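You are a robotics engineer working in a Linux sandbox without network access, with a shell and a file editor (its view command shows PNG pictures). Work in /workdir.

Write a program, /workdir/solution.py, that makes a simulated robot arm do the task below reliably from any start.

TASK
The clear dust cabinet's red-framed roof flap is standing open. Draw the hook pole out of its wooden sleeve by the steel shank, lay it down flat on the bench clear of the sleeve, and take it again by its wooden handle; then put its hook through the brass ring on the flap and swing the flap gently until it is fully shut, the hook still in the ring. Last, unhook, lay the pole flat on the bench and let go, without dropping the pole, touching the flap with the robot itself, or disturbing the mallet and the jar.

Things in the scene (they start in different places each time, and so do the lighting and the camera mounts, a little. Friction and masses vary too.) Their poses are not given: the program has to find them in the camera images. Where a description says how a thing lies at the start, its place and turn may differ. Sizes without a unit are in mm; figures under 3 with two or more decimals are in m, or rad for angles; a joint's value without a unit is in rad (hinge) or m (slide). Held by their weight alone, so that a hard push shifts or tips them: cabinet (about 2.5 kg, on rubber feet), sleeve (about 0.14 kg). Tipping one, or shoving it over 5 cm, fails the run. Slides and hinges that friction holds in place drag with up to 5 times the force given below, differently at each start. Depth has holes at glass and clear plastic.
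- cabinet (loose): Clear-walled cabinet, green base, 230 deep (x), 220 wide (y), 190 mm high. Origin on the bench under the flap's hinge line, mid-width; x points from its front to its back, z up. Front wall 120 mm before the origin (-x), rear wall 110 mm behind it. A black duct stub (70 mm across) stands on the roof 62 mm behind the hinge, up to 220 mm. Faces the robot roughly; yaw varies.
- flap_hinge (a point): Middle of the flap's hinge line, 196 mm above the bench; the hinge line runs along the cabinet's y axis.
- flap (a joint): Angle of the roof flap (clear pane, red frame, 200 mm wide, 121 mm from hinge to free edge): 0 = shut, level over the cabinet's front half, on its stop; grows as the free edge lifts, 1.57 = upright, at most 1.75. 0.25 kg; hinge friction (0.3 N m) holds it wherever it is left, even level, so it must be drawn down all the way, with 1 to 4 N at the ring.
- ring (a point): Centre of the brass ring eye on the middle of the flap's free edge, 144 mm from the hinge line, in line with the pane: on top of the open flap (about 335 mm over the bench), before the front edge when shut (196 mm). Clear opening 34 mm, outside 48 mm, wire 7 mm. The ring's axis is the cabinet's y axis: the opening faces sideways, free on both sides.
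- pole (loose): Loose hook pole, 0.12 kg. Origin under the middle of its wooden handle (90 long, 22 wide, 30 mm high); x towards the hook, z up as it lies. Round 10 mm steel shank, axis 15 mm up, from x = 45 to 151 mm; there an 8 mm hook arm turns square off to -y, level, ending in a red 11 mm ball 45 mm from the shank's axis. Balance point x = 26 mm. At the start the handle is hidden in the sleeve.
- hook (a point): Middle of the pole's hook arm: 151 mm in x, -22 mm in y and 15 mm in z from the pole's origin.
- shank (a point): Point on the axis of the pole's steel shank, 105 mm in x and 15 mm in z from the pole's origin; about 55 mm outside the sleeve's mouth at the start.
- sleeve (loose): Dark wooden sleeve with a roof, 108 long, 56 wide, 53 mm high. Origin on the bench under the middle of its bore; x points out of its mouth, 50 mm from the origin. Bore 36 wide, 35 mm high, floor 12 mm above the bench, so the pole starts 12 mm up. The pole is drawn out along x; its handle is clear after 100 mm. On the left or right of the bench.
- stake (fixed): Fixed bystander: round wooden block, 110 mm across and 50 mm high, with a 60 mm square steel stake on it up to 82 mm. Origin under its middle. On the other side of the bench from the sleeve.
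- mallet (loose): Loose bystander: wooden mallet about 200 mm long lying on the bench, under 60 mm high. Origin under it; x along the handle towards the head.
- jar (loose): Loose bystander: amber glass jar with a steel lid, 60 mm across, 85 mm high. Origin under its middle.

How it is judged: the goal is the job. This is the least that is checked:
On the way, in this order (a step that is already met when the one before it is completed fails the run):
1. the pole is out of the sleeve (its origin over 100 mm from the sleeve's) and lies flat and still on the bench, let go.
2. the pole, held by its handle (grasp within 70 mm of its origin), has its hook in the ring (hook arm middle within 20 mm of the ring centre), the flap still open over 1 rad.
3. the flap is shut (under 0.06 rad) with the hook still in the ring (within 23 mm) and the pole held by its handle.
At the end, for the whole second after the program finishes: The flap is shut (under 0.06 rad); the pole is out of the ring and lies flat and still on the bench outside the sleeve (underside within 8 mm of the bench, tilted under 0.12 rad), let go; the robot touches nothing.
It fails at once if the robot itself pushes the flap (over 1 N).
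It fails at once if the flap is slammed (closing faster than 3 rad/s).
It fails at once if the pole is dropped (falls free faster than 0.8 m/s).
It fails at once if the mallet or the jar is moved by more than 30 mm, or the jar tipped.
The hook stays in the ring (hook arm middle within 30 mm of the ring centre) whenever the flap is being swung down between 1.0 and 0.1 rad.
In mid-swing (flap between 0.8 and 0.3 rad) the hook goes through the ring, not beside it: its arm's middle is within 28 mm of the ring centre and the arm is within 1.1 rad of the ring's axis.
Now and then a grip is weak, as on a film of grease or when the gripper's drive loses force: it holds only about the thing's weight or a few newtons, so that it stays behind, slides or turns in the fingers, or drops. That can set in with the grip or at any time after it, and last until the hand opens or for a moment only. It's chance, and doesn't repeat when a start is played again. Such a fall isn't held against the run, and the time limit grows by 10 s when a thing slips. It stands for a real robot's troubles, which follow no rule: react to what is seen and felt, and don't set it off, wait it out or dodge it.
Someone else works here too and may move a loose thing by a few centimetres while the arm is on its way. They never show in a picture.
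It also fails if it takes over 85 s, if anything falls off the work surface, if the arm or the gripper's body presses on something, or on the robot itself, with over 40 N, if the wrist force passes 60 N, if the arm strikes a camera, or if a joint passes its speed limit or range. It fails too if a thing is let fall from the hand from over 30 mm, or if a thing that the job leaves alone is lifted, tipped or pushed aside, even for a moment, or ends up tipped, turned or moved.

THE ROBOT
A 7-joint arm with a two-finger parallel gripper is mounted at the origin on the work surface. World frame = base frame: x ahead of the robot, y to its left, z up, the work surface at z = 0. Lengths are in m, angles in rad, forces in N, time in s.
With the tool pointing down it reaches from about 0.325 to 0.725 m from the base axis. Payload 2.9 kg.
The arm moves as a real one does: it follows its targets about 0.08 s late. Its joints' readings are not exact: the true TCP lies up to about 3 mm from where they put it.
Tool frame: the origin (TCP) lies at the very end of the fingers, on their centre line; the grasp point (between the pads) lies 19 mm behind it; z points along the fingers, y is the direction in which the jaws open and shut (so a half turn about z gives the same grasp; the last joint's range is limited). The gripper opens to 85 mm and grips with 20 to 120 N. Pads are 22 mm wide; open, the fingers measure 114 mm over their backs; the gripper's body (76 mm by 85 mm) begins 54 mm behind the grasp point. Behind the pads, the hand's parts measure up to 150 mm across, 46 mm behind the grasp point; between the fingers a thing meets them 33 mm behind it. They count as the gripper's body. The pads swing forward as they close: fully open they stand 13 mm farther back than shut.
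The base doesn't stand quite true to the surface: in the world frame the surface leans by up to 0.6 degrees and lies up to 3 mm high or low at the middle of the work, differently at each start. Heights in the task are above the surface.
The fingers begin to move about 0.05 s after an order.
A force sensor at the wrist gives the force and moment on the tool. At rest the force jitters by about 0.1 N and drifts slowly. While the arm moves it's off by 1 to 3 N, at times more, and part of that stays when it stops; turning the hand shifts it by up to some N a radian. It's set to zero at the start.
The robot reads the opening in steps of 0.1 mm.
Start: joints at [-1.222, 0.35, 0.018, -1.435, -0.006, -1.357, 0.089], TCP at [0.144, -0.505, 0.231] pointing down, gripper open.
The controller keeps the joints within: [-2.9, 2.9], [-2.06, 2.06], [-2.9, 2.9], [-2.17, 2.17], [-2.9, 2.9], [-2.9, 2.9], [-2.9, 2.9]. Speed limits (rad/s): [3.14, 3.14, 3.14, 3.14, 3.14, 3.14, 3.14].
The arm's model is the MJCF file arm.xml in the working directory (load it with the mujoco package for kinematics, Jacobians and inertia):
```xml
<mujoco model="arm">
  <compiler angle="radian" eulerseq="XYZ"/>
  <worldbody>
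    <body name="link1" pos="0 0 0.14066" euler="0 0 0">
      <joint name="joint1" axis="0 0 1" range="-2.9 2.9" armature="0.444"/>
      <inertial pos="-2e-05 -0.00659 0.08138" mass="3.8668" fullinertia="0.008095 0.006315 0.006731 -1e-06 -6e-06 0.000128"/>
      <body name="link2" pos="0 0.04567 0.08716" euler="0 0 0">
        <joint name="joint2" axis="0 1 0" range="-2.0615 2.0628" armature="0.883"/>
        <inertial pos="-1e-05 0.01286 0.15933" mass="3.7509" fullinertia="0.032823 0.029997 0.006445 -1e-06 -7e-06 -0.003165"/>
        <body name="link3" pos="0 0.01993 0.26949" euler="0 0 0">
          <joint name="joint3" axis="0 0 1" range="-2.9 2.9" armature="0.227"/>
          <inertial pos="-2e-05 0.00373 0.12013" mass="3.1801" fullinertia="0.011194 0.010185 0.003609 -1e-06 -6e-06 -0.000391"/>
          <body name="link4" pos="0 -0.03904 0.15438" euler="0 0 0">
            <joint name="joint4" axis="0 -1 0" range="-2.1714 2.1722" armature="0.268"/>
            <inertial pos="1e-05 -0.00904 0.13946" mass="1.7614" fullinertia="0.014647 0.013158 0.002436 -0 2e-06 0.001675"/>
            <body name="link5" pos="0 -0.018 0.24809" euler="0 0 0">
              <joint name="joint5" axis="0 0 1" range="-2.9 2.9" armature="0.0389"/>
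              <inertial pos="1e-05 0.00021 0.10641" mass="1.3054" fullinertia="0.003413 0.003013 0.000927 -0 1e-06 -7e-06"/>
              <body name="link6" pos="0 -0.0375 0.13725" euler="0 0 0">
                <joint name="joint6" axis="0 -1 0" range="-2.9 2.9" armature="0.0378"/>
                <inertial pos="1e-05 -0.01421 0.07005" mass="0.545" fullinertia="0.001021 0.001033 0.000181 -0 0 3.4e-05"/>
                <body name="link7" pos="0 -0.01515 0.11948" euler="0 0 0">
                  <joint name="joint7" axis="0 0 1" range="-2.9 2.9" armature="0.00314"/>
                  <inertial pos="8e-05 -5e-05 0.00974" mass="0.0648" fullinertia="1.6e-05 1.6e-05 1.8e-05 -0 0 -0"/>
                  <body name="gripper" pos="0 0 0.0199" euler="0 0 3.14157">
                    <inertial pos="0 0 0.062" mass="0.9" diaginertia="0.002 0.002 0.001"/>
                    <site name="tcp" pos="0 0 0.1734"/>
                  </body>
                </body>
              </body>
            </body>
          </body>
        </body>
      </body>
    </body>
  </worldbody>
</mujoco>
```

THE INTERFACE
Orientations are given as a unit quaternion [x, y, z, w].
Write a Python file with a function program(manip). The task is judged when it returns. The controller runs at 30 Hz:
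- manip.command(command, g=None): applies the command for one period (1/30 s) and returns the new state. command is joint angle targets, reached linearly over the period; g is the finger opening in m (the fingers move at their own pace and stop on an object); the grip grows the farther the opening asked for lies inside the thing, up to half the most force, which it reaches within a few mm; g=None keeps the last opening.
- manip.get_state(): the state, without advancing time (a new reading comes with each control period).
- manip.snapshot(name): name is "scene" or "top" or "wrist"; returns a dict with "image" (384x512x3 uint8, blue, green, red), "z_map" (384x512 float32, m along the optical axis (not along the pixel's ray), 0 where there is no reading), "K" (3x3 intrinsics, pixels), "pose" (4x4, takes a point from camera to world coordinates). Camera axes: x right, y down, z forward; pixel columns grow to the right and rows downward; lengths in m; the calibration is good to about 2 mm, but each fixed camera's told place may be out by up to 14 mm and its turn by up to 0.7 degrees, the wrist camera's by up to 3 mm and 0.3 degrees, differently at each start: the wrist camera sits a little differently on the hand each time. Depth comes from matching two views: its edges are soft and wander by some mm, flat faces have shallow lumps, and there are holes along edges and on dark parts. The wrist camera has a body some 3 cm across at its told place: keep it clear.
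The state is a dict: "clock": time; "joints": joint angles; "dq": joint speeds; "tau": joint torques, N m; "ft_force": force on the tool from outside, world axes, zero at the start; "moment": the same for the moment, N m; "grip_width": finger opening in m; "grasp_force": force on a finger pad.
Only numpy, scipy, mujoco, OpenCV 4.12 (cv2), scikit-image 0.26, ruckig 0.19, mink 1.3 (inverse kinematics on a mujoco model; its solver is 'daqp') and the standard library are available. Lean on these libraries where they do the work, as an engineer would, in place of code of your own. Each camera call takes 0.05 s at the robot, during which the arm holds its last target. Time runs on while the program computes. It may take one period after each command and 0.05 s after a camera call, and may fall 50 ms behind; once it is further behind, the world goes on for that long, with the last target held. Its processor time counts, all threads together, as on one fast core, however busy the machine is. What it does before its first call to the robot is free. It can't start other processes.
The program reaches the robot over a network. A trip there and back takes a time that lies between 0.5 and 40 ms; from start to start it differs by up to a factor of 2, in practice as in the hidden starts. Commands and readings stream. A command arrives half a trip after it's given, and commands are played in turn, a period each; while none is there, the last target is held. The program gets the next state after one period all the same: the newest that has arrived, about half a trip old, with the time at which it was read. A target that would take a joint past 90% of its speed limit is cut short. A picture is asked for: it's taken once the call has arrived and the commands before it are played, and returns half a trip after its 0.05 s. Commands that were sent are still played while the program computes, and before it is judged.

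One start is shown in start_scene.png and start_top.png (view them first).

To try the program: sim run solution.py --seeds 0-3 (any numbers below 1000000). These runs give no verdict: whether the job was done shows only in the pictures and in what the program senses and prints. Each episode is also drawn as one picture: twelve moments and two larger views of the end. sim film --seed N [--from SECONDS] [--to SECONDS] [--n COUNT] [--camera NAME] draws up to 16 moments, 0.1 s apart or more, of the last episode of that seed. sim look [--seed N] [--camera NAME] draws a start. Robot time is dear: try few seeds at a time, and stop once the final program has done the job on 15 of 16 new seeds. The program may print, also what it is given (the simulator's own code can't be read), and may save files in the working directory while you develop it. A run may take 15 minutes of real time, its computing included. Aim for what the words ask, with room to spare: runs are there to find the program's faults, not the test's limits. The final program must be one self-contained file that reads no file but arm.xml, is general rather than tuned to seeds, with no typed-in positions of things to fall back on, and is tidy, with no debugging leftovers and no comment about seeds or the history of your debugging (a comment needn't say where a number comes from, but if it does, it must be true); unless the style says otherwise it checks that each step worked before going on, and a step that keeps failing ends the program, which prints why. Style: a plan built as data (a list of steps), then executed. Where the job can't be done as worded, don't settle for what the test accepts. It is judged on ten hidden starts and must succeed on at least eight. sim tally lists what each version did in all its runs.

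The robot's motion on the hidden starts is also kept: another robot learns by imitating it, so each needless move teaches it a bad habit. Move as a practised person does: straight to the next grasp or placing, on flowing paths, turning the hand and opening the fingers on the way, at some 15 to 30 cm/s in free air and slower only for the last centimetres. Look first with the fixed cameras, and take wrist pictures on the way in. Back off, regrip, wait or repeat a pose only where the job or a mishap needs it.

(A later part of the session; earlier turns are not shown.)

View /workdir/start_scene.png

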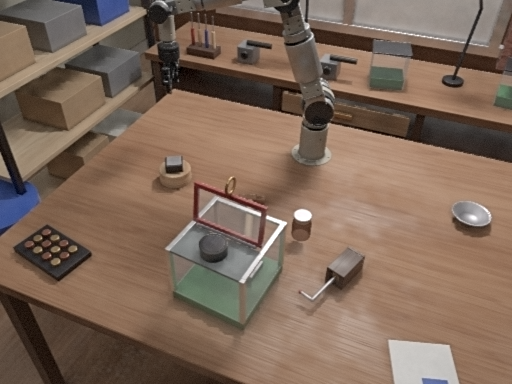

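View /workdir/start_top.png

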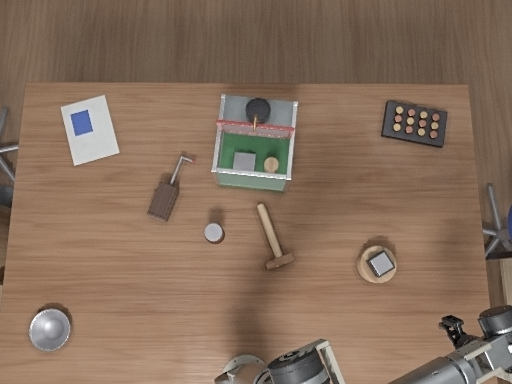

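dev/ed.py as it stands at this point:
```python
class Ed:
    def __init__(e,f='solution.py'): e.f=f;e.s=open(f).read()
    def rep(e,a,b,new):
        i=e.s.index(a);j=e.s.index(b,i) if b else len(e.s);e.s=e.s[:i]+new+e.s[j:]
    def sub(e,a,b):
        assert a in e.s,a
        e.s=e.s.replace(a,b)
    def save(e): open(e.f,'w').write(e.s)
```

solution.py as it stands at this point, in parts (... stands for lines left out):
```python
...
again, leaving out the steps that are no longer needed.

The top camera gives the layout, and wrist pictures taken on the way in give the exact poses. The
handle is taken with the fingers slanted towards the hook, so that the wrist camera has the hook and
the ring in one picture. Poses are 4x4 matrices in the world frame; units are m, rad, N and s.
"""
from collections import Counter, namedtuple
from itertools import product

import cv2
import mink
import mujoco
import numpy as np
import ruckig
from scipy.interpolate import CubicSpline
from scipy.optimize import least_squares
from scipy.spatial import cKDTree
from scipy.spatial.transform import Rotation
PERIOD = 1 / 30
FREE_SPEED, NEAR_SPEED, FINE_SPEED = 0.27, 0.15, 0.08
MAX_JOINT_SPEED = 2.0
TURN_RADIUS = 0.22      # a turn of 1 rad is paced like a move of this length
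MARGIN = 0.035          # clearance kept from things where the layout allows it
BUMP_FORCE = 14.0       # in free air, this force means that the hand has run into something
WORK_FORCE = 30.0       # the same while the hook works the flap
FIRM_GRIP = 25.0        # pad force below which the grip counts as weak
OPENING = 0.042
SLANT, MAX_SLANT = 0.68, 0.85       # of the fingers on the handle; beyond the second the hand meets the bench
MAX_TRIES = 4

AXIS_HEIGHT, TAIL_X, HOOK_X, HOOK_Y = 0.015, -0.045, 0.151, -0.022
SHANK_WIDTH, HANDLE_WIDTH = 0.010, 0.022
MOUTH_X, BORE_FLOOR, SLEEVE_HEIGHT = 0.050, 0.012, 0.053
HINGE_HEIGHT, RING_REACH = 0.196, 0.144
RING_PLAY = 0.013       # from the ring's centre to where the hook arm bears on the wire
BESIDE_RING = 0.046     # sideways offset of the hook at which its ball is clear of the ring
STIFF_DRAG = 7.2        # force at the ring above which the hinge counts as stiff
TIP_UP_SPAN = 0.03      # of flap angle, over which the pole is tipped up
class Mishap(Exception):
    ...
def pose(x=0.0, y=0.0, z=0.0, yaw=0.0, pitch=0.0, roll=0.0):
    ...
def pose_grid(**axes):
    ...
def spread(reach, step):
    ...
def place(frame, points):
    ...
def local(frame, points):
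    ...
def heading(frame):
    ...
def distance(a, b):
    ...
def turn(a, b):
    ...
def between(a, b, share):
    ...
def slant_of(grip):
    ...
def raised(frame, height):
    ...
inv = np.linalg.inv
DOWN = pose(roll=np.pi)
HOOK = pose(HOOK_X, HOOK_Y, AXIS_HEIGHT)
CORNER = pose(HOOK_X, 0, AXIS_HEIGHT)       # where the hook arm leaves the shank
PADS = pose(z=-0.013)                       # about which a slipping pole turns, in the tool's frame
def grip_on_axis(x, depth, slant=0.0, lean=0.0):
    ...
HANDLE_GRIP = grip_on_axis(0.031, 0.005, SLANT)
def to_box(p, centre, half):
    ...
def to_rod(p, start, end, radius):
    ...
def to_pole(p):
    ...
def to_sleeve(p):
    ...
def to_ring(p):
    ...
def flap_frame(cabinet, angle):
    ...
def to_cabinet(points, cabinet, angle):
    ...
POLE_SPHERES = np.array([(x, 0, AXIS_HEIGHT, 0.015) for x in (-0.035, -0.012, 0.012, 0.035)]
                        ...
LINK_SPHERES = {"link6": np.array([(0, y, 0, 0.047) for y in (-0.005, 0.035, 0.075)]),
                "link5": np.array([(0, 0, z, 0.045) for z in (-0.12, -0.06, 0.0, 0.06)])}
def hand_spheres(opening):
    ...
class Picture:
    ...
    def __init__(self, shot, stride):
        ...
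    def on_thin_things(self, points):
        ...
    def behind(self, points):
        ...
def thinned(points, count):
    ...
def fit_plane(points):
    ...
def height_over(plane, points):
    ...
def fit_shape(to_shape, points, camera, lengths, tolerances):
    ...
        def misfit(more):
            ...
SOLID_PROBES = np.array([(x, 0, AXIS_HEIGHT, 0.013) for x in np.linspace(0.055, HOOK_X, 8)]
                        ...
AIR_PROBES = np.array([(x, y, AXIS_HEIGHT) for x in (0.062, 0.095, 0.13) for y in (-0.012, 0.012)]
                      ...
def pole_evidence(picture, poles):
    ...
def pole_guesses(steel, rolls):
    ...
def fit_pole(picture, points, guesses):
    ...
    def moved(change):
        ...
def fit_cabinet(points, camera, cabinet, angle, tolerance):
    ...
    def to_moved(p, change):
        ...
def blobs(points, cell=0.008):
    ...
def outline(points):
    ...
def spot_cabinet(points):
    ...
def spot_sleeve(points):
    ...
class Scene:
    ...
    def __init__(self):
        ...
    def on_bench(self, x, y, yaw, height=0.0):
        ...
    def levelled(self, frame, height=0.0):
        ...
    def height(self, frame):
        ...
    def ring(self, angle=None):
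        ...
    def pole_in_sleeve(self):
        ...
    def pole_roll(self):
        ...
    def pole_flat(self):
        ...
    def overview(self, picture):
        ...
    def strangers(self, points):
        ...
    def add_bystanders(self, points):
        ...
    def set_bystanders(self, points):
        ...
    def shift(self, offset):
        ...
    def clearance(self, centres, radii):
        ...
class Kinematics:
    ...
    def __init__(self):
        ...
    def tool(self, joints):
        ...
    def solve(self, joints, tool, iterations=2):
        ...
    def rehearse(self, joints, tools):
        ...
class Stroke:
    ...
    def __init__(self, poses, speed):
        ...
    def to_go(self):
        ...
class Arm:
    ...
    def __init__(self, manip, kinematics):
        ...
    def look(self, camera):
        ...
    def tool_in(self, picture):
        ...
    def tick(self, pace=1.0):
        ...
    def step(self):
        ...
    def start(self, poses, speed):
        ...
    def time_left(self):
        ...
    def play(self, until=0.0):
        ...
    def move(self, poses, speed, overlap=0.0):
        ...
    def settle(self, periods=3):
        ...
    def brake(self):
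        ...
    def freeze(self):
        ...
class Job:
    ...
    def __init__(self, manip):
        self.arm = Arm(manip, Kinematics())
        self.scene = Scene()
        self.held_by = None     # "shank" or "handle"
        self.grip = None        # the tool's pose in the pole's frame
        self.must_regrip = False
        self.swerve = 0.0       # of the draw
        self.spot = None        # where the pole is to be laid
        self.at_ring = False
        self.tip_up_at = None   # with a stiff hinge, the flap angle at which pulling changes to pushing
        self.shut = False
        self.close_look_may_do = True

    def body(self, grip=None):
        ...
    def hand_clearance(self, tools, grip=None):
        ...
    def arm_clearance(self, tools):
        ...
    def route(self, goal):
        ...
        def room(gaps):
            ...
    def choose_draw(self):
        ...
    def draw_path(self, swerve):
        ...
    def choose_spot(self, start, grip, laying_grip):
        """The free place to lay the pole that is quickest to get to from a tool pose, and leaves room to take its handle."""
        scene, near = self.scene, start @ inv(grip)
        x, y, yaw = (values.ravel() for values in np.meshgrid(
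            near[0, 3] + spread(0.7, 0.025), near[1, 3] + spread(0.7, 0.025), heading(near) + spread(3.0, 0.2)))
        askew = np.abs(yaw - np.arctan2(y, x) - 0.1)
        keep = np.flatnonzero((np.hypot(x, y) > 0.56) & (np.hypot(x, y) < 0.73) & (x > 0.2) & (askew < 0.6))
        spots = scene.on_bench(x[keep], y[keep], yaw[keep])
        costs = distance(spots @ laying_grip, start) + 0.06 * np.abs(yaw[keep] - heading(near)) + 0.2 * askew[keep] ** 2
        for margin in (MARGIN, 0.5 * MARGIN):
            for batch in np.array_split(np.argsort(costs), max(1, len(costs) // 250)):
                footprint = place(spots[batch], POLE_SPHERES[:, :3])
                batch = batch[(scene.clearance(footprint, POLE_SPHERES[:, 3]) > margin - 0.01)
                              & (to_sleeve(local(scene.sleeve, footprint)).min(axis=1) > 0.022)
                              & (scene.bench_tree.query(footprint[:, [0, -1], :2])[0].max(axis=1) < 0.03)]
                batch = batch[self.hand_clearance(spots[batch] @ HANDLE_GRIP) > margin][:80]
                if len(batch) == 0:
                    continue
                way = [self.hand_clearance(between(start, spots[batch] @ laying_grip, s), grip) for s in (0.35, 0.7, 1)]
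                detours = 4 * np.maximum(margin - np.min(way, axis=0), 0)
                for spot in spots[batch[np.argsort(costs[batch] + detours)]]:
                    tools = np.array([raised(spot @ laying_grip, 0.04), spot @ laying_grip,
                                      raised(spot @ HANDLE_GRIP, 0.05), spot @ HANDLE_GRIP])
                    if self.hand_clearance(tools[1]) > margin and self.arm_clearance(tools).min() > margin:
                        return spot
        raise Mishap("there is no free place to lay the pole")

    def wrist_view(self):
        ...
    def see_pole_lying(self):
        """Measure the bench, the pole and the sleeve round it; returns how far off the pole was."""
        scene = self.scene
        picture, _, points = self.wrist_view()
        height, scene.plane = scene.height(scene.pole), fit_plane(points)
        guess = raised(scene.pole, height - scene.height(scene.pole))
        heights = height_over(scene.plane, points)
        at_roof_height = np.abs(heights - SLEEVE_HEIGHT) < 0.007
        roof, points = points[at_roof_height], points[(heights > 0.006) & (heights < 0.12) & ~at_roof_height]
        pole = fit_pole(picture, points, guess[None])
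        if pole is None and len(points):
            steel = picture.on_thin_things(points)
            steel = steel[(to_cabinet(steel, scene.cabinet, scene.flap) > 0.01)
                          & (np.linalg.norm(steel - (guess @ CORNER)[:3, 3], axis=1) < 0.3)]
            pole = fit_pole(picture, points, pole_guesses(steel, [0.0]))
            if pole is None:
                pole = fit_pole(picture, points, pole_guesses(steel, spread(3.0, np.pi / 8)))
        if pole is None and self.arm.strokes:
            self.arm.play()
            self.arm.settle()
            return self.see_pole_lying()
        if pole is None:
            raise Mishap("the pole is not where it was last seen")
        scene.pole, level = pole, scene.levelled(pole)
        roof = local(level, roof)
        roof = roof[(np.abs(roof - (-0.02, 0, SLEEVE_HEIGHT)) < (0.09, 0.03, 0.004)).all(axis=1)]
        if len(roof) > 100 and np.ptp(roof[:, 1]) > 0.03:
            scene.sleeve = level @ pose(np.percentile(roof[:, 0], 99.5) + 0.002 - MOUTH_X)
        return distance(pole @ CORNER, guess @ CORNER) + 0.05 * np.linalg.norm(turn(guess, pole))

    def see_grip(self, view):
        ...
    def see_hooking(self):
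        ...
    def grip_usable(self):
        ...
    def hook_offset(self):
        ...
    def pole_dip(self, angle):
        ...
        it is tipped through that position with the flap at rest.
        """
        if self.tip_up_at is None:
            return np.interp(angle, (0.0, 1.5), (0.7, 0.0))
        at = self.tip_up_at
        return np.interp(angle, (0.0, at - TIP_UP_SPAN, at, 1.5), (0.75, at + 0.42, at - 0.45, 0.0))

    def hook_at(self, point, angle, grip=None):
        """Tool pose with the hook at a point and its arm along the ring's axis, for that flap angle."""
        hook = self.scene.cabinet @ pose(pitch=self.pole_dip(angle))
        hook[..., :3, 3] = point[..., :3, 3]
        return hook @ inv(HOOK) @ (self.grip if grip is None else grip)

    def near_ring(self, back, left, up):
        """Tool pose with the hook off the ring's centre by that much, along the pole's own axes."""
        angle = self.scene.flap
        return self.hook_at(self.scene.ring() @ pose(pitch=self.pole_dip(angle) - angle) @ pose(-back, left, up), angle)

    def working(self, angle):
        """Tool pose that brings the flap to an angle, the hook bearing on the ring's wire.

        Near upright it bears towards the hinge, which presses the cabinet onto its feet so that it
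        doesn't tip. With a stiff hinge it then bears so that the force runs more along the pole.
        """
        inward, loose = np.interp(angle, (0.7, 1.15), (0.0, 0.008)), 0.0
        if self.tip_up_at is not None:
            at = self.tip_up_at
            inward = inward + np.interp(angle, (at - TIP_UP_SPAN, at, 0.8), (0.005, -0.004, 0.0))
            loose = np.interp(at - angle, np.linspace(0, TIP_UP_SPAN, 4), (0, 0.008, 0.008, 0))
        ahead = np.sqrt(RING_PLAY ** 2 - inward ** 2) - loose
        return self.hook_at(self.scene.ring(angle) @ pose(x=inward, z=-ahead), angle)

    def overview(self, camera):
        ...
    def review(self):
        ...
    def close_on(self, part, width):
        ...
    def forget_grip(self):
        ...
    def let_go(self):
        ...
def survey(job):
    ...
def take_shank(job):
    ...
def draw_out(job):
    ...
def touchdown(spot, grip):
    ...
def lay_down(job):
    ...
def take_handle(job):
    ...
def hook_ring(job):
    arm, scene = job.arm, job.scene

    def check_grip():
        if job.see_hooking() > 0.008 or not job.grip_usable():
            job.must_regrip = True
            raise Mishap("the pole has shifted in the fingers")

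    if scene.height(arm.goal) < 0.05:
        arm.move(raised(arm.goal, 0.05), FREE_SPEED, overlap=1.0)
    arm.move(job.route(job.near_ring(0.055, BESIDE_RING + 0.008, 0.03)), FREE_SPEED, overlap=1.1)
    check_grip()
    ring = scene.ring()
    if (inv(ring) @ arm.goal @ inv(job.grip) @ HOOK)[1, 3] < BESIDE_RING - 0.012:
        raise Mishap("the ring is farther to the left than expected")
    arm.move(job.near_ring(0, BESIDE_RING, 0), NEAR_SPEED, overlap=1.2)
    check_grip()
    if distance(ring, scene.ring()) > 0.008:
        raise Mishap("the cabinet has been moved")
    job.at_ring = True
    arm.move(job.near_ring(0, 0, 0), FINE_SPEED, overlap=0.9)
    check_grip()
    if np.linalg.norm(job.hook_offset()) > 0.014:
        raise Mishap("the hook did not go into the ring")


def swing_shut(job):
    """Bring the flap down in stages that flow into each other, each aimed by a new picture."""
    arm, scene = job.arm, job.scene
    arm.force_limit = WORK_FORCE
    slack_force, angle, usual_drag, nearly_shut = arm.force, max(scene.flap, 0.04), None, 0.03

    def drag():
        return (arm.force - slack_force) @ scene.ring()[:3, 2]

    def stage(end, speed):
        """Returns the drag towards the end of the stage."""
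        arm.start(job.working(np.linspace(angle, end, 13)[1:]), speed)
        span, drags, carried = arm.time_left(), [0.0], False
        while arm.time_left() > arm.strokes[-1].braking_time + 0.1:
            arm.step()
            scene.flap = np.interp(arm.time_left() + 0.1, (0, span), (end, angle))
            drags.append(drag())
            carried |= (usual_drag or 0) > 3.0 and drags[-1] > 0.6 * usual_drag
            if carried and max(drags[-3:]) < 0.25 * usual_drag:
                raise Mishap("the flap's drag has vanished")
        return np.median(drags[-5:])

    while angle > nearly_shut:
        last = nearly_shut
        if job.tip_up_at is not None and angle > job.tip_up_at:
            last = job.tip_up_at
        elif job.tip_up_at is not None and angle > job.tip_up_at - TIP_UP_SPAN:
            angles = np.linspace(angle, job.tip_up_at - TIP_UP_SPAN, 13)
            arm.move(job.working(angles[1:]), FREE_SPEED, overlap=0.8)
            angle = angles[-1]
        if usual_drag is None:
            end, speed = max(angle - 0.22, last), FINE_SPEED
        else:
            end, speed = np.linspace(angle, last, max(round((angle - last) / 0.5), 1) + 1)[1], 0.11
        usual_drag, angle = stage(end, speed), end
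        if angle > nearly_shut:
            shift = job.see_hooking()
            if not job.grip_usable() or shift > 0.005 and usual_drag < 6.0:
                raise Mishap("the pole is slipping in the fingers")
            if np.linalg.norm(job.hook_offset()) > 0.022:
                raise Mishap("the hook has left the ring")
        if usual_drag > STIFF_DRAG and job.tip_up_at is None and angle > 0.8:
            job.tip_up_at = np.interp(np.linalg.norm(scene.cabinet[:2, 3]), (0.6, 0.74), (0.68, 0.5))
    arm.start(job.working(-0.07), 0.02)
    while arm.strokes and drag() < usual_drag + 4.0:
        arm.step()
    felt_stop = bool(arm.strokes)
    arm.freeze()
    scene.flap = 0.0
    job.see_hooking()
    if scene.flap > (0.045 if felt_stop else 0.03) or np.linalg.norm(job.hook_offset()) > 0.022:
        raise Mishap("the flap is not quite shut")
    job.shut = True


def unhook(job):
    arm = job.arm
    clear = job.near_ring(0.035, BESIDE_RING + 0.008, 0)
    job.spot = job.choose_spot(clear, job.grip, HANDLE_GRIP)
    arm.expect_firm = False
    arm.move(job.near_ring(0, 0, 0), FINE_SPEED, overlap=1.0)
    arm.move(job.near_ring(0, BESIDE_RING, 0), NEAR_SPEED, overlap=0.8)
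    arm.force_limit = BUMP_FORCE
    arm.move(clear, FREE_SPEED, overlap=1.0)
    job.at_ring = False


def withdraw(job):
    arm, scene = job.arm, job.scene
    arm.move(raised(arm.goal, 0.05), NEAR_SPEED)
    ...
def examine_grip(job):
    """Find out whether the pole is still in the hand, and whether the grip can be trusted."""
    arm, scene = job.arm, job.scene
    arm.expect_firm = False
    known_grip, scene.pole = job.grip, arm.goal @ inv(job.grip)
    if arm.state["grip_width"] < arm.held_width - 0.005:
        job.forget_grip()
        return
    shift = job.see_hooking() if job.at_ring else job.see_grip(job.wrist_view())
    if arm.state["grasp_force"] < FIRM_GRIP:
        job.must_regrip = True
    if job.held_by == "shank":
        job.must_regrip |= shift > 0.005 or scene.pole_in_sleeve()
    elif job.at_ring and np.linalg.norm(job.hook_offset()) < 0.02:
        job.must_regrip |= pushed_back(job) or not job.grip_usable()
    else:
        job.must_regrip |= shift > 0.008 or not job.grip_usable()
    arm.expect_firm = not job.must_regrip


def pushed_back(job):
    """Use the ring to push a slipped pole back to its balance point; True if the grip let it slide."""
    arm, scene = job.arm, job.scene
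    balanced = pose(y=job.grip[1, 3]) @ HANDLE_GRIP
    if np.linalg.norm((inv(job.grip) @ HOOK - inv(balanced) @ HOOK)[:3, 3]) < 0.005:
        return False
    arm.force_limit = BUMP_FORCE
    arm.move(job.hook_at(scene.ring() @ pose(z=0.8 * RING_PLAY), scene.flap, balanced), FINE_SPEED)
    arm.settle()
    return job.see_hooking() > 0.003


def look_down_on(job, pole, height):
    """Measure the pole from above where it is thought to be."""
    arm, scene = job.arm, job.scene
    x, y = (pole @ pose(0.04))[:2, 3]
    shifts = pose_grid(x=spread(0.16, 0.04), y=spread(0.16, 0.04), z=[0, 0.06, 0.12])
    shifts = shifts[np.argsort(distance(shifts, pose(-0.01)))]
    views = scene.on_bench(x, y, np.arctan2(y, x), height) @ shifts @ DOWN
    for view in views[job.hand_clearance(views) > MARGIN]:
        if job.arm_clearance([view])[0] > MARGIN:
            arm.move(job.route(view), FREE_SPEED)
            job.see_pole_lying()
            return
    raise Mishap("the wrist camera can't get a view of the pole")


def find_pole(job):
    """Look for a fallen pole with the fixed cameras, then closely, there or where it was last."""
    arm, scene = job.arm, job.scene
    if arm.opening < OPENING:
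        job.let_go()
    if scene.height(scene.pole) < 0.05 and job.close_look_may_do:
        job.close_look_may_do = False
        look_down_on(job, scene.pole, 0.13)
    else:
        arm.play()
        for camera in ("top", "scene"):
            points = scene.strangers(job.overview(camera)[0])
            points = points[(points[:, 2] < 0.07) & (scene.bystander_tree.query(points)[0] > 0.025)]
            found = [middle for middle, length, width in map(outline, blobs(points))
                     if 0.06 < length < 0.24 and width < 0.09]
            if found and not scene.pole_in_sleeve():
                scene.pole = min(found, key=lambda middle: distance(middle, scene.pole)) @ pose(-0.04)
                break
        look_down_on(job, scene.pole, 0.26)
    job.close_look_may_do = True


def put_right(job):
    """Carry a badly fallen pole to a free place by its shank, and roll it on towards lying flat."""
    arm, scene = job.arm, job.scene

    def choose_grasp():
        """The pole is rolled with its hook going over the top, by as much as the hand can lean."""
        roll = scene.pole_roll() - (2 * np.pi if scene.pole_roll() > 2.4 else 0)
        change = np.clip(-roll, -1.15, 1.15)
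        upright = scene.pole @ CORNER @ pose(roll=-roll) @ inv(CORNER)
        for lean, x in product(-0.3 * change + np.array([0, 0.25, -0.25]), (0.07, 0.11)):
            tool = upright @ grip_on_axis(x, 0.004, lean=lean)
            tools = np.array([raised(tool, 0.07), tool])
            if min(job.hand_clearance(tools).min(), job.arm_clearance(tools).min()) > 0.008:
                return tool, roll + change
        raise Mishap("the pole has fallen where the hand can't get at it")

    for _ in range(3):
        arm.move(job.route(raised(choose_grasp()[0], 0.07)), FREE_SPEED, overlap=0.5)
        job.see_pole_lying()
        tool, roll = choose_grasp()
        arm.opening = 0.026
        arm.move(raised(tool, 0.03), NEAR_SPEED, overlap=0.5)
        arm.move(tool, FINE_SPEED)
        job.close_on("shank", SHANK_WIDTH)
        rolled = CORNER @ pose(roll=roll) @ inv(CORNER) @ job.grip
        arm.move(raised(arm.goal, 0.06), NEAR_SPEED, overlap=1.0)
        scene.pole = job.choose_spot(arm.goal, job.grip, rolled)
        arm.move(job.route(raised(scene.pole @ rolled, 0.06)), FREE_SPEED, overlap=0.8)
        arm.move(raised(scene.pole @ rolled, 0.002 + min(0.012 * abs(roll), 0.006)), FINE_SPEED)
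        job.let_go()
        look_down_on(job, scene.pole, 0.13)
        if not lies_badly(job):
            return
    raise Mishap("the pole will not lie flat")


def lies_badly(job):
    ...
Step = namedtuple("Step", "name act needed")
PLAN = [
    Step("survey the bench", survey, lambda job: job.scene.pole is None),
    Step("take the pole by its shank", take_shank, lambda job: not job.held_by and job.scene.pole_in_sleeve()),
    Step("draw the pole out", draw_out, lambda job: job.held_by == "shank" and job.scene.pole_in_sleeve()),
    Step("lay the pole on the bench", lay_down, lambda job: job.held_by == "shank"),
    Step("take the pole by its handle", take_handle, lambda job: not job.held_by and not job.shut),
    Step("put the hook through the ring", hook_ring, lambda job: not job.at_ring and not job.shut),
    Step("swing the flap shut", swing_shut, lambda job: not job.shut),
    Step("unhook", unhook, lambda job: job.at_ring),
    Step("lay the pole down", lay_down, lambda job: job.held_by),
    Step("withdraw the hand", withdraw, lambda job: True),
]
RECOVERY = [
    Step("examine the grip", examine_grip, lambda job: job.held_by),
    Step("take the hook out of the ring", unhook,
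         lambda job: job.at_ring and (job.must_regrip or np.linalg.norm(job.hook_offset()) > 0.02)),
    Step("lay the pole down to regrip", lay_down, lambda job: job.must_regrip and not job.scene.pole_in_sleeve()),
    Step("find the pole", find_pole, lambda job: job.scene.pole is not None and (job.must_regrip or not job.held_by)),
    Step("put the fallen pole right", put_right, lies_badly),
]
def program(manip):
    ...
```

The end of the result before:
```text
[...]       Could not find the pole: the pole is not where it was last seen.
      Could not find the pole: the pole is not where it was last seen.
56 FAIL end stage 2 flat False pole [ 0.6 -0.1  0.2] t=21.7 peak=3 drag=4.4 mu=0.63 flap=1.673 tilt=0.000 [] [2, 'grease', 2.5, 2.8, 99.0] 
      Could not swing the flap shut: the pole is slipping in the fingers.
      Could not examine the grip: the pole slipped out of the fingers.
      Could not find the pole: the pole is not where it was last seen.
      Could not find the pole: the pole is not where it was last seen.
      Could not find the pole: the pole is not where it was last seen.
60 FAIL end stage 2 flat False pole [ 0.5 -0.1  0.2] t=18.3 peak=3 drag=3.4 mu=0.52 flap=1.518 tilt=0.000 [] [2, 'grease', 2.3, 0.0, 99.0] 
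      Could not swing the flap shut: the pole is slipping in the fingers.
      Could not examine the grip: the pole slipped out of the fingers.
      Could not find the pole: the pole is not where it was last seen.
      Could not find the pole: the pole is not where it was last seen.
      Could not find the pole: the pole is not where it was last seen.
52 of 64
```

```bash
cd /workdir; python - <<'E'
import sys;sys.path.insert(0,'dev')
from ed import Ed
e=Ed()
e.rep('def swing_shut','def unhook','''def swing_shut(job):
    """Bring the flap down in stages that flow into each other, each aimed by a new picture."""
    arm, scene = job.arm, job.scene
    arm.force_limit = WORK_FORCE
    slack_force, nearly_shut = arm.force, 0.03
    drags = [0.0]

    def feel():
        arm.step()
        drags.append((arm.force - slack_force) @ scene.ring()[:3, 2])

    def check():
        shift = job.see_hooking()
        if not job.grip_usable() or shift > 0.0035 and max(drags[-3:]) < WEAK_HOLD:
            job.must_regrip = True
            raise Mishap("the pole is slipping in the fingers")
        if np.linalg.norm(job.hook_offset()) > 0.022:
            raise Mishap("the hook has left the ring")

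    def stage(start, end, speed, usual_drag):
        """Looks on the way if the drag falls off. Returns the drag late in the stage."""
        arm.start(job.working(np.linspace(start, end, 13)[1:]), speed)
        span, loaded = arm.time_left(), False
        while arm.time_left() > (arm.strokes[-1].braking_time + 0.1 if usual_drag else 0.12):
            feel()
            scene.flap = np.interp(arm.time_left() + 0.1, (0, span), (end, start))
            if loaded and max(drags[-2:]) < 0.55 * usual_drag:
                check()
                usual_drag = np.inf
            loaded = (loaded or drags[-1] > 0.8 * usual_drag) and 2.5 < usual_drag < np.inf
        return max(np.median(drags[-5:]), 0.5)

    angle, drag = max(scene.flap, nearly_shut + 0.01), 0.0
    while angle > nearly_shut:
        last = nearly_shut
        if job.tip_up_at is not None and angle > job.tip_up_at:
            last = job.tip_up_at
        elif job.tip_up_at is not None and angle > job.tip_up_at - TIP_UP_SPAN:
            angles = np.linspace(angle, job.tip_up_at - TIP_UP_SPAN, 13)
            arm.move(job.working(angles[1:]), FREE_SPEED, overlap=0.8)
            angle = angles[-1]
        if drag:
            end, speed = np.linspace(angle, last, max(round((angle - last) / 0.42), 1) + 1)[1], 0.11
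        else:
            end, speed = max(angle - 0.09, last), 0.06      # takes up the play and starts the flap
        drag, angle = stage(angle, end, speed, drag), end
        if angle > nearly_shut:
            check()
        if drag > STIFF_DRAG and job.tip_up_at is None and angle > 0.72:
            job.tip_up_at = np.interp(np.linalg.norm(scene.cabinet[:2, 3]), (0.6, 0.74), (0.68, 0.5))

    arm.play(until=0.15)
    arm.start(job.working(-0.07), 0.02)
    while arm.strokes and drags[-1] < drag + 4.0:
        feel()
    felt_stop = bool(arm.strokes)
    arm.freeze()
    scene.flap = 0.0
    job.see_hooking()
    if scene.flap > (0.045 if felt_stop else 0.03) or np.linalg.norm(job.hook_offset()) > 0.022:
        raise Mishap("the flap is not quite shut")
    job.shut = True


''')
e.sub("OPENING = 0.042","WEAK_HOLD = 6.0         # a grip that slips under less than this force is weak\nOPENING = 0.042")
e.sub('''        spots = scene.on_bench(x[keep], y[keep], yaw[keep])
''','''        keep = keep[np.hypot(x[keep] - scene.sleeve[0, 3], y[keep] - scene.sleeve[1, 3]) > (0.15 if self.shut else 0.12)]
        spots = scene.on_bench(x[keep], y[keep], yaw[keep])
''')
e.save()
E
cp solution.py /tmp/with_push.py
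sed -i 's/^    if mode==.shove.:/    if mode=="grease": slip=dict(grip=2,kind="grease",hold=round(float(r.uniform(1.6,4)),1),after=round(float(r.choice([0,r.uniform(3,8)])),1),dur=99.)\n&/' dev/mock.py
python dev/mock.py grease 0-39 q | grep -v Could
python - <<'E'
import sys;sys.path.insert(0,'dev')
from ed import Ed
e=Ed()
e.rep('    elif job.at_ring and np.linalg.norm(job.hook_offset()) < 0.02:','    else:\n        job.must_regrip |= shift > 0.008','')
e.rep('def pushed_back','def look_down_on','')
e.save()
E
python dev/mock.py grease 0-39 q | grep -v Could
```

```bash
cd /workdir; cat > dev/t5.py <<'E'
import sys,pickle,glob;sys.path[:0]=['.','dev']
import numpy as np, solution as S
np.set_printoptions(precision=1,suppress=True)
for k in sys.argv[1:]:
    log,shots=pickle.load(open(f'data/r{k}.pkl','rb'));tops=[x for s,t,n,x in shots if n=='top'];out=[]
    for x in (tops[0],tops[-1]):
        p=S.Scene().overview(S.Picture(x,1));o=[]
        for h,tol in ((.053,.01),(.085,.008),(.022,.009)):
            for b in S.blobs(p[abs(p[:,2]-h)<tol]):
                m,l,w=S.outline(b)
                if len(b)>150: o.append((h,b[:,:2].mean(0),l,w,S.heading(m)))
        out.append(o)
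    res=[]
    for h,c,l,w,a in out[0]:
        name='sleeve' if h==.053 and abs(l-.104)<.02 and abs(w-.052)<.016 else 'jar' if h==.085 and l<.068 else 'mallet' if h==.022 and .18<l<.23 and w<.12 and c[0]<.55 and abs(c[1])<.2 else None
        m=[(np.linalg.norm(c-c2),a2) for h2,c2,l2,w2,a2 in out[1] if h2==h and abs(l-l2)<.012 and abs(w-w2)<.012 and np.linalg.norm(c-c2)<.06]
        if name: res.append(f'{name} {min(m)[0]*1e3:.0f}mm' if m else f'{name} hidden')
    print(k,res)
E
python dev/t5.py 29068 27257 38853 74209 49620 61883 43824 60809 180 52748
```

```text
3 FAIL force t=25.6 peak=68 drag=4.1 mu=0.61 flap=0.582 tilt=0.000 [] [2, 'grease', 2.5, 5.9, 99.0] 
39 of 40
40 of 40
```

```text
29068 ['sleeve 4mm', 'jar hidden', 'jar 3mm']
27257 ['sleeve 0mm', 'jar 2mm', 'jar 2mm', 'mallet 2mm']
38853 ['sleeve hidden', 'jar 3mm', 'jar 1mm', 'mallet 1mm']
74209 ['sleeve 5mm', 'sleeve hidden', 'jar hidden', 'jar 3mm', 'mallet 1mm']
49620 ['sleeve hidden', 'jar 3mm', 'jar 1mm', 'mallet 1mm']
61883 ['sleeve 6mm', 'sleeve hidden', 'jar 0mm', 'jar hidden', 'mallet 2mm']
43824 ['sleeve 4mm', 'sleeve hidden', 'jar hidden', 'jar 2mm', 'mallet 3mm']
60809 ['sleeve 10mm', 'jar 2mm', 'jar 2mm', 'mallet 2mm']
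180 ['sleeve 2mm', 'sleeve hidden', 'jar 1mm', 'jar 2mm', 'mallet hidden']
52748 ['sleeve hidden', 'jar 1mm', 'jar 1mm', 'mallet hidden']
```

```bash
cd /workdir; cp solution.py /tmp/cur.py; cp /tmp/with_push.py solution.py; python dev/mock.py grease 3 | sed -n '/swing/,$p' | cut -c1-150; cp /tmp/cur.py solution.py; for s in 3 31 19; do python dev/mock.py slip2 $s | sed -n '/Could/,$p' | cut -c1-150 | head -50; done
```

```text
12.83 swing the flap shut
  13.49 grip at [33.2 -1.5 11.3] rpy deg [  0.1 -38.8   0.3] shift 0.7
  13.52 cab [696.   82.6   0.1] yaw -0.224 flap 1.289 hook [  5.6   0.3 -11.2] F [ 7.1 -1.5  2.9]
  14.15 grip at [33.9 -0.9 11.1] rpy deg [  0.4 -38.7  -0.2] shift 0.9
  14.18 cab [696.1  82.1   0.1] yaw -0.228 flap 1.043 hook [  3.8   0.  -12.7] F [ 9.  -0.9  3.6]
  14.54 grip at [33.5 -1.2 11. ] rpy deg [ -0.  -38.2   0.2] shift 1.1
  14.57 cab [695.9  82.2   0.1] yaw -0.230 flap 0.895 hook [ 4.5 -1.5 -9.4] F [ 1.7 -1.1 -0.5]
  15.10 grip at [33.5 -1.7 11.2] rpy deg [  0.3 -38.2   0.4] shift 0.2
  15.13 cab [696.1  82.6   0. ] yaw -0.227 flap 0.805 hook [  0.3  -0.7 -13.1] F [ 9.5 -2.4  1. ]
  18.07 grip at [52.8 -1.2 16.3] rpy deg [-14.5  11.8   0.1] shift 83.4
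  18.16 cab [697.   83.3  -0.1] yaw -0.224 flap 0.581 hook [  2.5   0.2 -19.8] F [ 1.1 -0.6  0.4]
Could not swing the flap shut: the flap is not quite shut.
18.16 examine the grip
  18.16 grip at [51.9 -1.1 16.6] rpy deg [-14.2  12.1   0.2] shift 1.0
  18.25 cab [697.   83.4  -0.3] yaw -0.224 flap 0.580 hook [  3.    0.1 -18.7] F [ 1.  -0.9  0.2]
  20.49 grip at [42.1 -1.1 25. ] rpy deg [  0.4 -29.3  -0.3] shift 76.5
  20.58 cab [696.1  82.3   0.1] yaw -0.229 flap 0.584 hook [-8.3  1.   9.9] F [-1.1 -1.5 -1.2]
20.58 take the hook out of the ring
21.78 lay the pole down to regrip
  23.24 grip at [40.8 -1.2 27. ] rpy deg [ 0.5 -5.6 -0.5] shift 43.5
KEY 15556

3 FAIL force t=25.6 peak=68 drag=4.1 mu=0.61 flap=0.582 tilt=0.000 [] [2, 'grease', 2.5, 5.9, 99.0] 
      Could not swing the flap shut: the flap is not quite shut.
Could not swing the flap shut: the grip went weak.
16.33 examine the grip
  16.33 grip at [39.2 -1.4 15.8] rpy deg [-26.8 -27.1   1.1] shift 9.7
  16.43 cab [684.6  73.5   0. ] yaw -0.340 flap 0.587 hook [ 12.1  -1.2 -13.3] F [ 1.6 -0.4  0.5]
16.43 take the hook out of the ring
19.43 lay the pole down to regrip
  20.92 grip at [32.6 -1.2 24.1] rpy deg [ -1.8 -31.1   0.1] shift 9.8
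23.92 find the pole
  24.92 pole [596.3 370.1   0.4] h 0.1 ypr [38.2  0.2 -0. ] moved 1.8
24.92 take the pole by its handle
  25.81 pole [595.3 370.3   0.6] h -0.0 ypr [37.8  0.3 -0.3] moved 1.1
26.73 put the hook through the ring
  28.73 grip at [34.1 -1.1 11. ] rpy deg [  0.5 -39.3   0.1] shift 0.9
  28.76 cab [696.7  84.5   0.5] yaw -0.221 flap 0.562 hook [-30.7 108.8 -36.4] F [ 0.7 -0.2 -0.5]
  29.25 grip at [33.5 -1.1 11.3] rpy deg [  0.4 -39.1   0.1] shift 0.5
  29.29 cab [696.   82.7   0.2] yaw -0.227 flap 0.561 hook [-35.5  52.8   1.2] F [ 0.9 -0.8  0. ]
  30.05 grip at [34.  -0.9 11.3] rpy deg [ -0.4 -39.   -0.3] shift 0.6
  30.08 cab [696.4  82.9   0.3] yaw -0.228 flap 0.557 hook [-0.4  8.7 -0.3] F [ 0.5 -0.2 -1.9]
30.08 swing the flap shut
  30.54 grip at [34.1 -1.1 11.3] rpy deg [ -0.1 -39.   -0. ] shift 0.3
  30.57 cab [696.4  83.    0.1] yaw -0.226 flap 0.560 hook [ -3.9  -0.1 -10.9] F [ 1.4 -1.6 -1.6]
  33.17 grip at [34.  -1.4 10.9] rpy deg [  0.1 -37.6   0.1] shift 3.4
  33.27 cab [696.7  83.   -0.2] yaw -0.223 flap -0.000 hook [  6.    0.5 -10.7] F [-2.9  0.3  4.8]
33.27 unhook
34.20 lay the pole down
  36.19 grip at [32.8 -1.2 10.9] rpy deg [ -0.1 -37.4   0.1] shift 1.3
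37.56 withdraw the hand
  38.23 pole [629.7 345.2   0.5] h -0.2 ypr [21.9  0.1 -0. ] moved 1.3
The flap is shut and the pole lies on the bench.
KEY 15556

3 ok t=38.9 peak=20 drag=4.1 mu=0.61 flap=-0.001 tilt=0.000 [] [2, 'drive', 1.3, 6.6, 99.0] 
      Could not swing the flap shut: the grip went weak.
Could not put the hook through the ring: the grip went weak.
10.90 examine the grip
  10.90 grip at [32.2 -0.9 32.6] rpy deg [  1.8 -37.3  -0.1] shift 18.1
  10.99 cab [720.9 -76.3   1. ] yaw 0.182 flap 1.333 hook [17.  45.2 -5.8] F [ 0.5 -0.7 -1. ]
10.99 take the hook out of the ring
Could not take the hook out of the ring: the pole slipped out of the fingers.
11.16 examine the grip
11.16 find the pole
Could not find the pole: the pole is not where it was last seen.
13.25 find the pole
Could not find the pole: the pole is not where it was last seen.
14.27 find the pole
  15.39 pole [492.4 -43.6  28.8] h 29.7 ypr [-158.9  -13.9  106.6] moved 409.4
15.39 put the fallen pole right
Could not put the fallen pole right: the pole has fallen where the hand can't get at it.
15.39 find the pole
  16.45 pole [483.8 -41.7   8.9] h 9.8 ypr [-160.   -14.5   19.3] moved 79.3
16.45 put the fallen pole right
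  19.07 pole [478.5 -41.6   8. ] h 8.4 ypr [-160.3  -15.5   18.3] moved 6.1
  25.69 pole [ 413.6 -406.1   10. ] h 11.0 ypr [-45.3  -0.1  90.1] moved 82.6
  26.51 pole [ 414.3 -405.4   10.1] h 10.9 ypr [-45.7  -0.2  90.2] moved 0.5
  31.84 pole [ 419.  -475.6   28.9] h 29.9 ypr [ -50.8   -0.  -179.4] moved 163.4
  32.66 pole [ 418.9 -475.5   28.8] h 30.0 ypr [ -50.9   -0.1 -179.5] moved 0.3
  37.95 pole [ 427.4 -468.6   10.1] h 11.0 ypr [-47.2  -0.1  90.3] moved 86.0
Could not put the fallen pole right: the pole will not lie flat.
37.95 find the pole
  38.45 pole [ 427.7 -468.8   10.1] h 11.1 ypr [-46.9  -0.1  90. ] moved 1.4
38.45 put the fallen pole right
  39.27 pole [ 428.1 -468.5   10.2] h 11.0 ypr [-47.3  -0.1  90.3] moved 1.1
  44.56 pole [ 432.3 -463.9   28.9] h 29.8 ypr [ -51.8   -0.1 -179.8] moved 162.7
  45.38 pole [ 431.6 -464.6   29.1] h 30.4 ypr [ -51.7    0.1 -179.4] moved 1.2
  50.67 pole [ 440.  -457.8   10.1] h 11.1 ypr [-47.7  -0.   90.3] moved 86.5
  51.49 pole [ 440.6 -457.4   10.2] h 11.0 ypr [-48.3  -0.1  90.3] moved 1.3
  56.79 pole [ 444.9 -453.4   29. ] h 30.0 ypr [-52.2  -0.1 179.7] moved 161.1
Could not put the fallen pole right: the pole will not lie flat.
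56.79 find the pole
  57.11 pole [ 445.2 -452.1   29.1] h 30.0 ypr [-52.7  -0.1 179.9] moved 1.4
57.11 put the fallen pole right
  57.93 pole [ 444.4 -453.4   28.9] h 30.1 ypr [ -52.4   -0.1 -179.9] moved 1.2
  63.23 pole [ 453.3 -446.8   10. ] h 10.9 ypr [-48.3  -0.1  90.2] moved 87.0
  64.05 pole [ 454.  -446.1   10.1] h 10.8 ypr [-49.1  -0.1  89.3] moved 2.3
  69.34 pole [ 459.3 -466.6   28.8] h 29.8 ypr [-53.8  -0.2 179.5] moved 162.2
  70.16 pole [ 458.  -466.8   28.7] h 29.9 ypr [ -53.5   -0.1 -179.6] moved 1.5
  75.45 pole [ 466.5 -460.5   10.2] h 11.1 ypr [-49.5   0.   90.4] moved 86.5
Giving up after 4 tries to put the fallen pole right: the pole will not lie flat.
KEY 25136

31 FAIL end stage 1 flat False pole [ 0.4 -0.5  0. ] t=76.1 peak=10 drag=2.7 mu=0.56 flap=1.339 tilt=0.000 [] [2, 'drive', 1.1, 2.8, 99.0] 
      Could not put the hook through the ring: the grip went weak.
      Could not take the hook out of the ring: the pole slipped out of the fingers.
Could not swing the flap shut: the pole slipped out of the fingers.
17.17 examine the grip
17.17 find the pole
Could not find the pole: the pole is not where it was last seen.
18.93 find the pole
Could not find the pole: the pole is not where it was last seen.
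19.24 find the pole
Could not find the pole: the pole is not where it was last seen.
19.52 find the pole
Giving up after 4 tries to find the pole: the pole is not where it was last seen.
KEY 80970

19 FAIL end stage 2 flat False pole [0.5 0.1 0.1] t=20.5 peak=10 drag=3.9 mu=0.62 flap=0.159 tilt=0.000 [] [2, 'grease', 1.1, 7.2, 99.0] 
      Could not swing the flap shut: the pole slipped out of the fingers.
      Could not find the pole: the pole is not where it was last seen.
      Could not find the pole: the pole is not where it was last seen.
      Could not find the pole: the pole is not where it was last seen.
      Giving up after 4 tries to find the pole: the pole is not where it was last seen.
```

```bash
cd /workdir; python - <<'E'
import sys;sys.path.insert(0,'dev')
from ed import Ed
e=Ed()
e.sub('''                pole = fit_pole(picture, points, pole_guesses(steel, spread(3.0, np.pi / 8)))
''','''                fallen = pole_guesses(steel, spread(np.pi, np.pi / 8)[1:])
                above_bench = height_over(scene.plane, place(fallen, POLE_SPHERES[:, :3])).min(axis=1) > -0.002
                pole = fit_pole(picture, points, fallen[above_bench])
''')
e.sub("        self.close_look_may_do = True\n","")
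e.rep('    if scene.height(scene.pole) < 0.05 and job.close','def put_right','''    if scene.height(scene.pole) < 0.05:
        with suppress(Mishap):
            return look_down_on(job, scene.pole, 0.13)
    arm.play()
    for camera in ("top", "scene"):
        points = scene.strangers(job.overview(camera)[0])
        points = points[(points[:, 2] < 0.07) & (scene.bystander_tree.query(points)[0] > 0.025)]
        found = [middle for middle, length, width in map(outline, blobs(points)) if 0.06 < length < 0.24 and width < 0.09]
        if found:
            scene.pole = min(found, key=lambda middle: distance(middle, scene.pole)) @ pose(-0.04)
            break
    return look_down_on(job, scene.pole, 0.26)


''')
e.sub('''"""Look for a fallen pole with the fixed cameras, then closely, there or where it was last."""''','''"""Look for the pole where it was last, if that was on the bench, or else with the fixed cameras."""''')
e.sub('from itertools import','from contextlib import suppress\nfrom itertools import')
e.rep('    def hook_at','    def working','''    def hook_at(self, point, dip):
        """Tool pose with the hook at a point, its arm along the ring's axis and the pole at that pitch."""
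        hook = self.scene.cabinet @ pose(pitch=dip)
        hook[..., :3, 3] = point[..., :3, 3]
        return hook @ inv(HOOK) @ self.grip

    def near_ring(self, dip, back=0.0, left=0.0, up=0.0):
        """Tool pose with the hook off the ring's centre by that much, along the pole's own axes."""
        return self.hook_at(self.scene.ring() @ pose(pitch=dip - self.scene.flap) @ pose(-back, left, up), dip)

    def present_dip(self):
        return -np.arcsin((self.arm.goal @ inv(self.grip))[2, 0])

''')
e.sub('pose(x=inward, z=-ahead), angle)','pose(x=inward, z=-ahead), self.pole_dip(angle))')
e.sub('''    if scene.height(arm.goal) < 0.05:
        arm.move(raised(arm.goal, 0.05), FREE''','''    job.tip_up_at = None
    dip = job.pole_dip(scene.flap)
    if scene.height(arm.goal) < 0.05:
        arm.move(raised(arm.goal, 0.05), FREE''')
e.sub('job.near_ring(0.055, BESIDE_RING + 0.008, 0.03)','job.near_ring(dip, 0.055, BESIDE_RING + 0.008, 0.03)')
e.sub('arm.move(job.near_ring(0, BESIDE_RING, 0), NEAR_SPEED, overlap=1.2)','arm.move(job.near_ring(dip, left=BESIDE_RING), NEAR_SPEED, overlap=1.2)')
e.sub('arm.move(job.near_ring(0, 0, 0), FINE_SPEED, overlap=0.9)','arm.move(job.near_ring(dip), FINE_SPEED, overlap=0.9)')
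e.sub('''    arm = job.arm
    clear = job.near_ring(0.035, BESIDE_RING + 0.008, 0)''','''    arm, dip = job.arm, job.present_dip()
    clear = job.near_ring(dip, 0.035, BESIDE_RING + 0.008)''')
e.sub('''    arm.move(job.near_ring(0, 0, 0), FINE_SPEED, overlap=1.0)
    arm.move(job.near_ring(0, BESIDE_RING, 0), NEAR''','''    arm.move(job.near_ring(dip, left=np.clip(job.hook_offset()[1], 0, BESIDE_RING)), FINE_SPEED, overlap=1.0)
    arm.move(job.near_ring(dip, left=BESIDE_RING), NEAR''')
e.sub('''    angle, drag = max(scene.flap, nearly_shut + 0.01), 0.0
''','''    angle, drag = max(scene.flap, nearly_shut + 0.01), 0.0
    if job.tip_up_at is not None and abs(job.present_dip() - job.pole_dip(angle)) > 0.25:
        job.must_regrip = True
        raise Mishap("the pole was stopped while being tipped up")
''')
e.sub("            angle = angles[-1]\n","            angle, drag = angles[-1], 0.0\n")
e.sub("(0.15 if self.shut else 0.12)","(0.15 if self.shut else 0.125)")
e.save()
E
python dev/mock.py slip2 0-79 q | grep -v Could; python dev/mock.py slip1 0-39 q
```

```text
19 FAIL end stage 2 flat False pole [0.5 0.1 0.1] t=20.4 peak=10 drag=3.9 mu=0.62 flap=0.371 tilt=0.000 [] [2, 'grease', 1.1, 7.2, 99.0] 
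      Giving up after 4 tries to find the pole: the pole is not where it was last seen.
24 FAIL end stage 2 flat False pole [ 0.4 -0.   0.2] t=40.2 peak=9 drag=4.2 mu=0.52 flap=0.636 tilt=0.000 [] [2, 'grease', 1.1, 0.0, 0.4] 
25 FAIL end stage 3 flat False pole [0.5 0.  0. ] t=25.1 peak=9 drag=3.8 mu=0.58 flap=0.019 tilt=0.000 [] [2, 'grease', 1.8, 9.0, 99.0] 
28 FAIL end stage 1 flat False pole [0.6 0.  0.2] t=15.8 peak=1 drag=4.9 mu=0.66 flap=1.430 tilt=0.000 [] [2, 'grease', 1.0, 2.8, 99.0] 
      Giving up after 4 tries to find the pole: the pole is not where it was last seen.
31 FAIL end stage 1 flat False pole [ 0.5 -0.   0. ] t=19.1 peak=10 drag=2.7 mu=0.56 flap=1.339 tilt=0.000 [] [2, 'drive', 1.1, 2.8, 99.0] 
36 FAIL end stage 2 flat True pole [ 0.4  0.1 -0. ] t=18.8 peak=2 drag=2.0 mu=0.83 flap=1.361 tilt=0.000 [] [2, 'grease', 1.3, 3.5, 99.0] 
41 FAIL end stage 2 flat False pole [0.6 0.1 0.2] t=18.1 peak=9 drag=3.4 mu=0.82 flap=0.963 tilt=0.000 [] [2, 'drive', 1.0, 6.2, 0.4] 
62 FAIL end stage 3 flat False pole [ 0.4 -0.   0. ] t=20.0 peak=12 drag=1.5 mu=0.65 flap=-0.000 tilt=0.000 [] [2, 'drive', 0.9, 7.9, 0.4] 
      Giving up after 4 tries to put the fallen pole right: the pole has fallen where the hand can't get at it.
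64 FAIL end stage 3 flat False pole [ 0.6 -0.   0. ] t=25.5 peak=6 drag=1.2 mu=0.70 flap=-0.000 tilt=0.000 [] [2, 'drive', 1.0, 7.1, 99.0] 
69 FAIL end stage 1 flat True pole [ 0.5 -0.3 -0. ] t=23.8 peak=6 drag=1.5 mu=0.81 flap=1.507 tilt=0.000 [] [2, 'grease', 2.7, 0.0, 99.0] 
      Giving up after 4 tries to take the pole by its handle: the pole does not lie flat and free.
70 FAIL end stage 2 flat False pole [0.5 0.1 0.2] t=16.3 peak=2 drag=1.9 mu=0.57 flap=1.417 tilt=0.000 [] [2, 'grease', 1.4, 0.0, 99.0] 
69 of 80
3 FAIL end stage 1 flat True pole [ 0.6  0.3 -0. ] t=10.2 peak=20 drag=4.1 mu=0.61 flap=1.312 tilt=0.000 [] [1, 'drive', 1.3, 1.2, 99.0] 
      Could not lay the pole on the bench: the grip went weak.
      Could not lay the pole down to regrip: the pole slipped out of the fingers.
      Could not find the pole: the wrist camera can't get a view of the pole.
      Could not find the pole: the wrist camera can't get a view of the pole.
      Could not find the pole: the wrist camera can't get a view of the pole.
39 of 40
```

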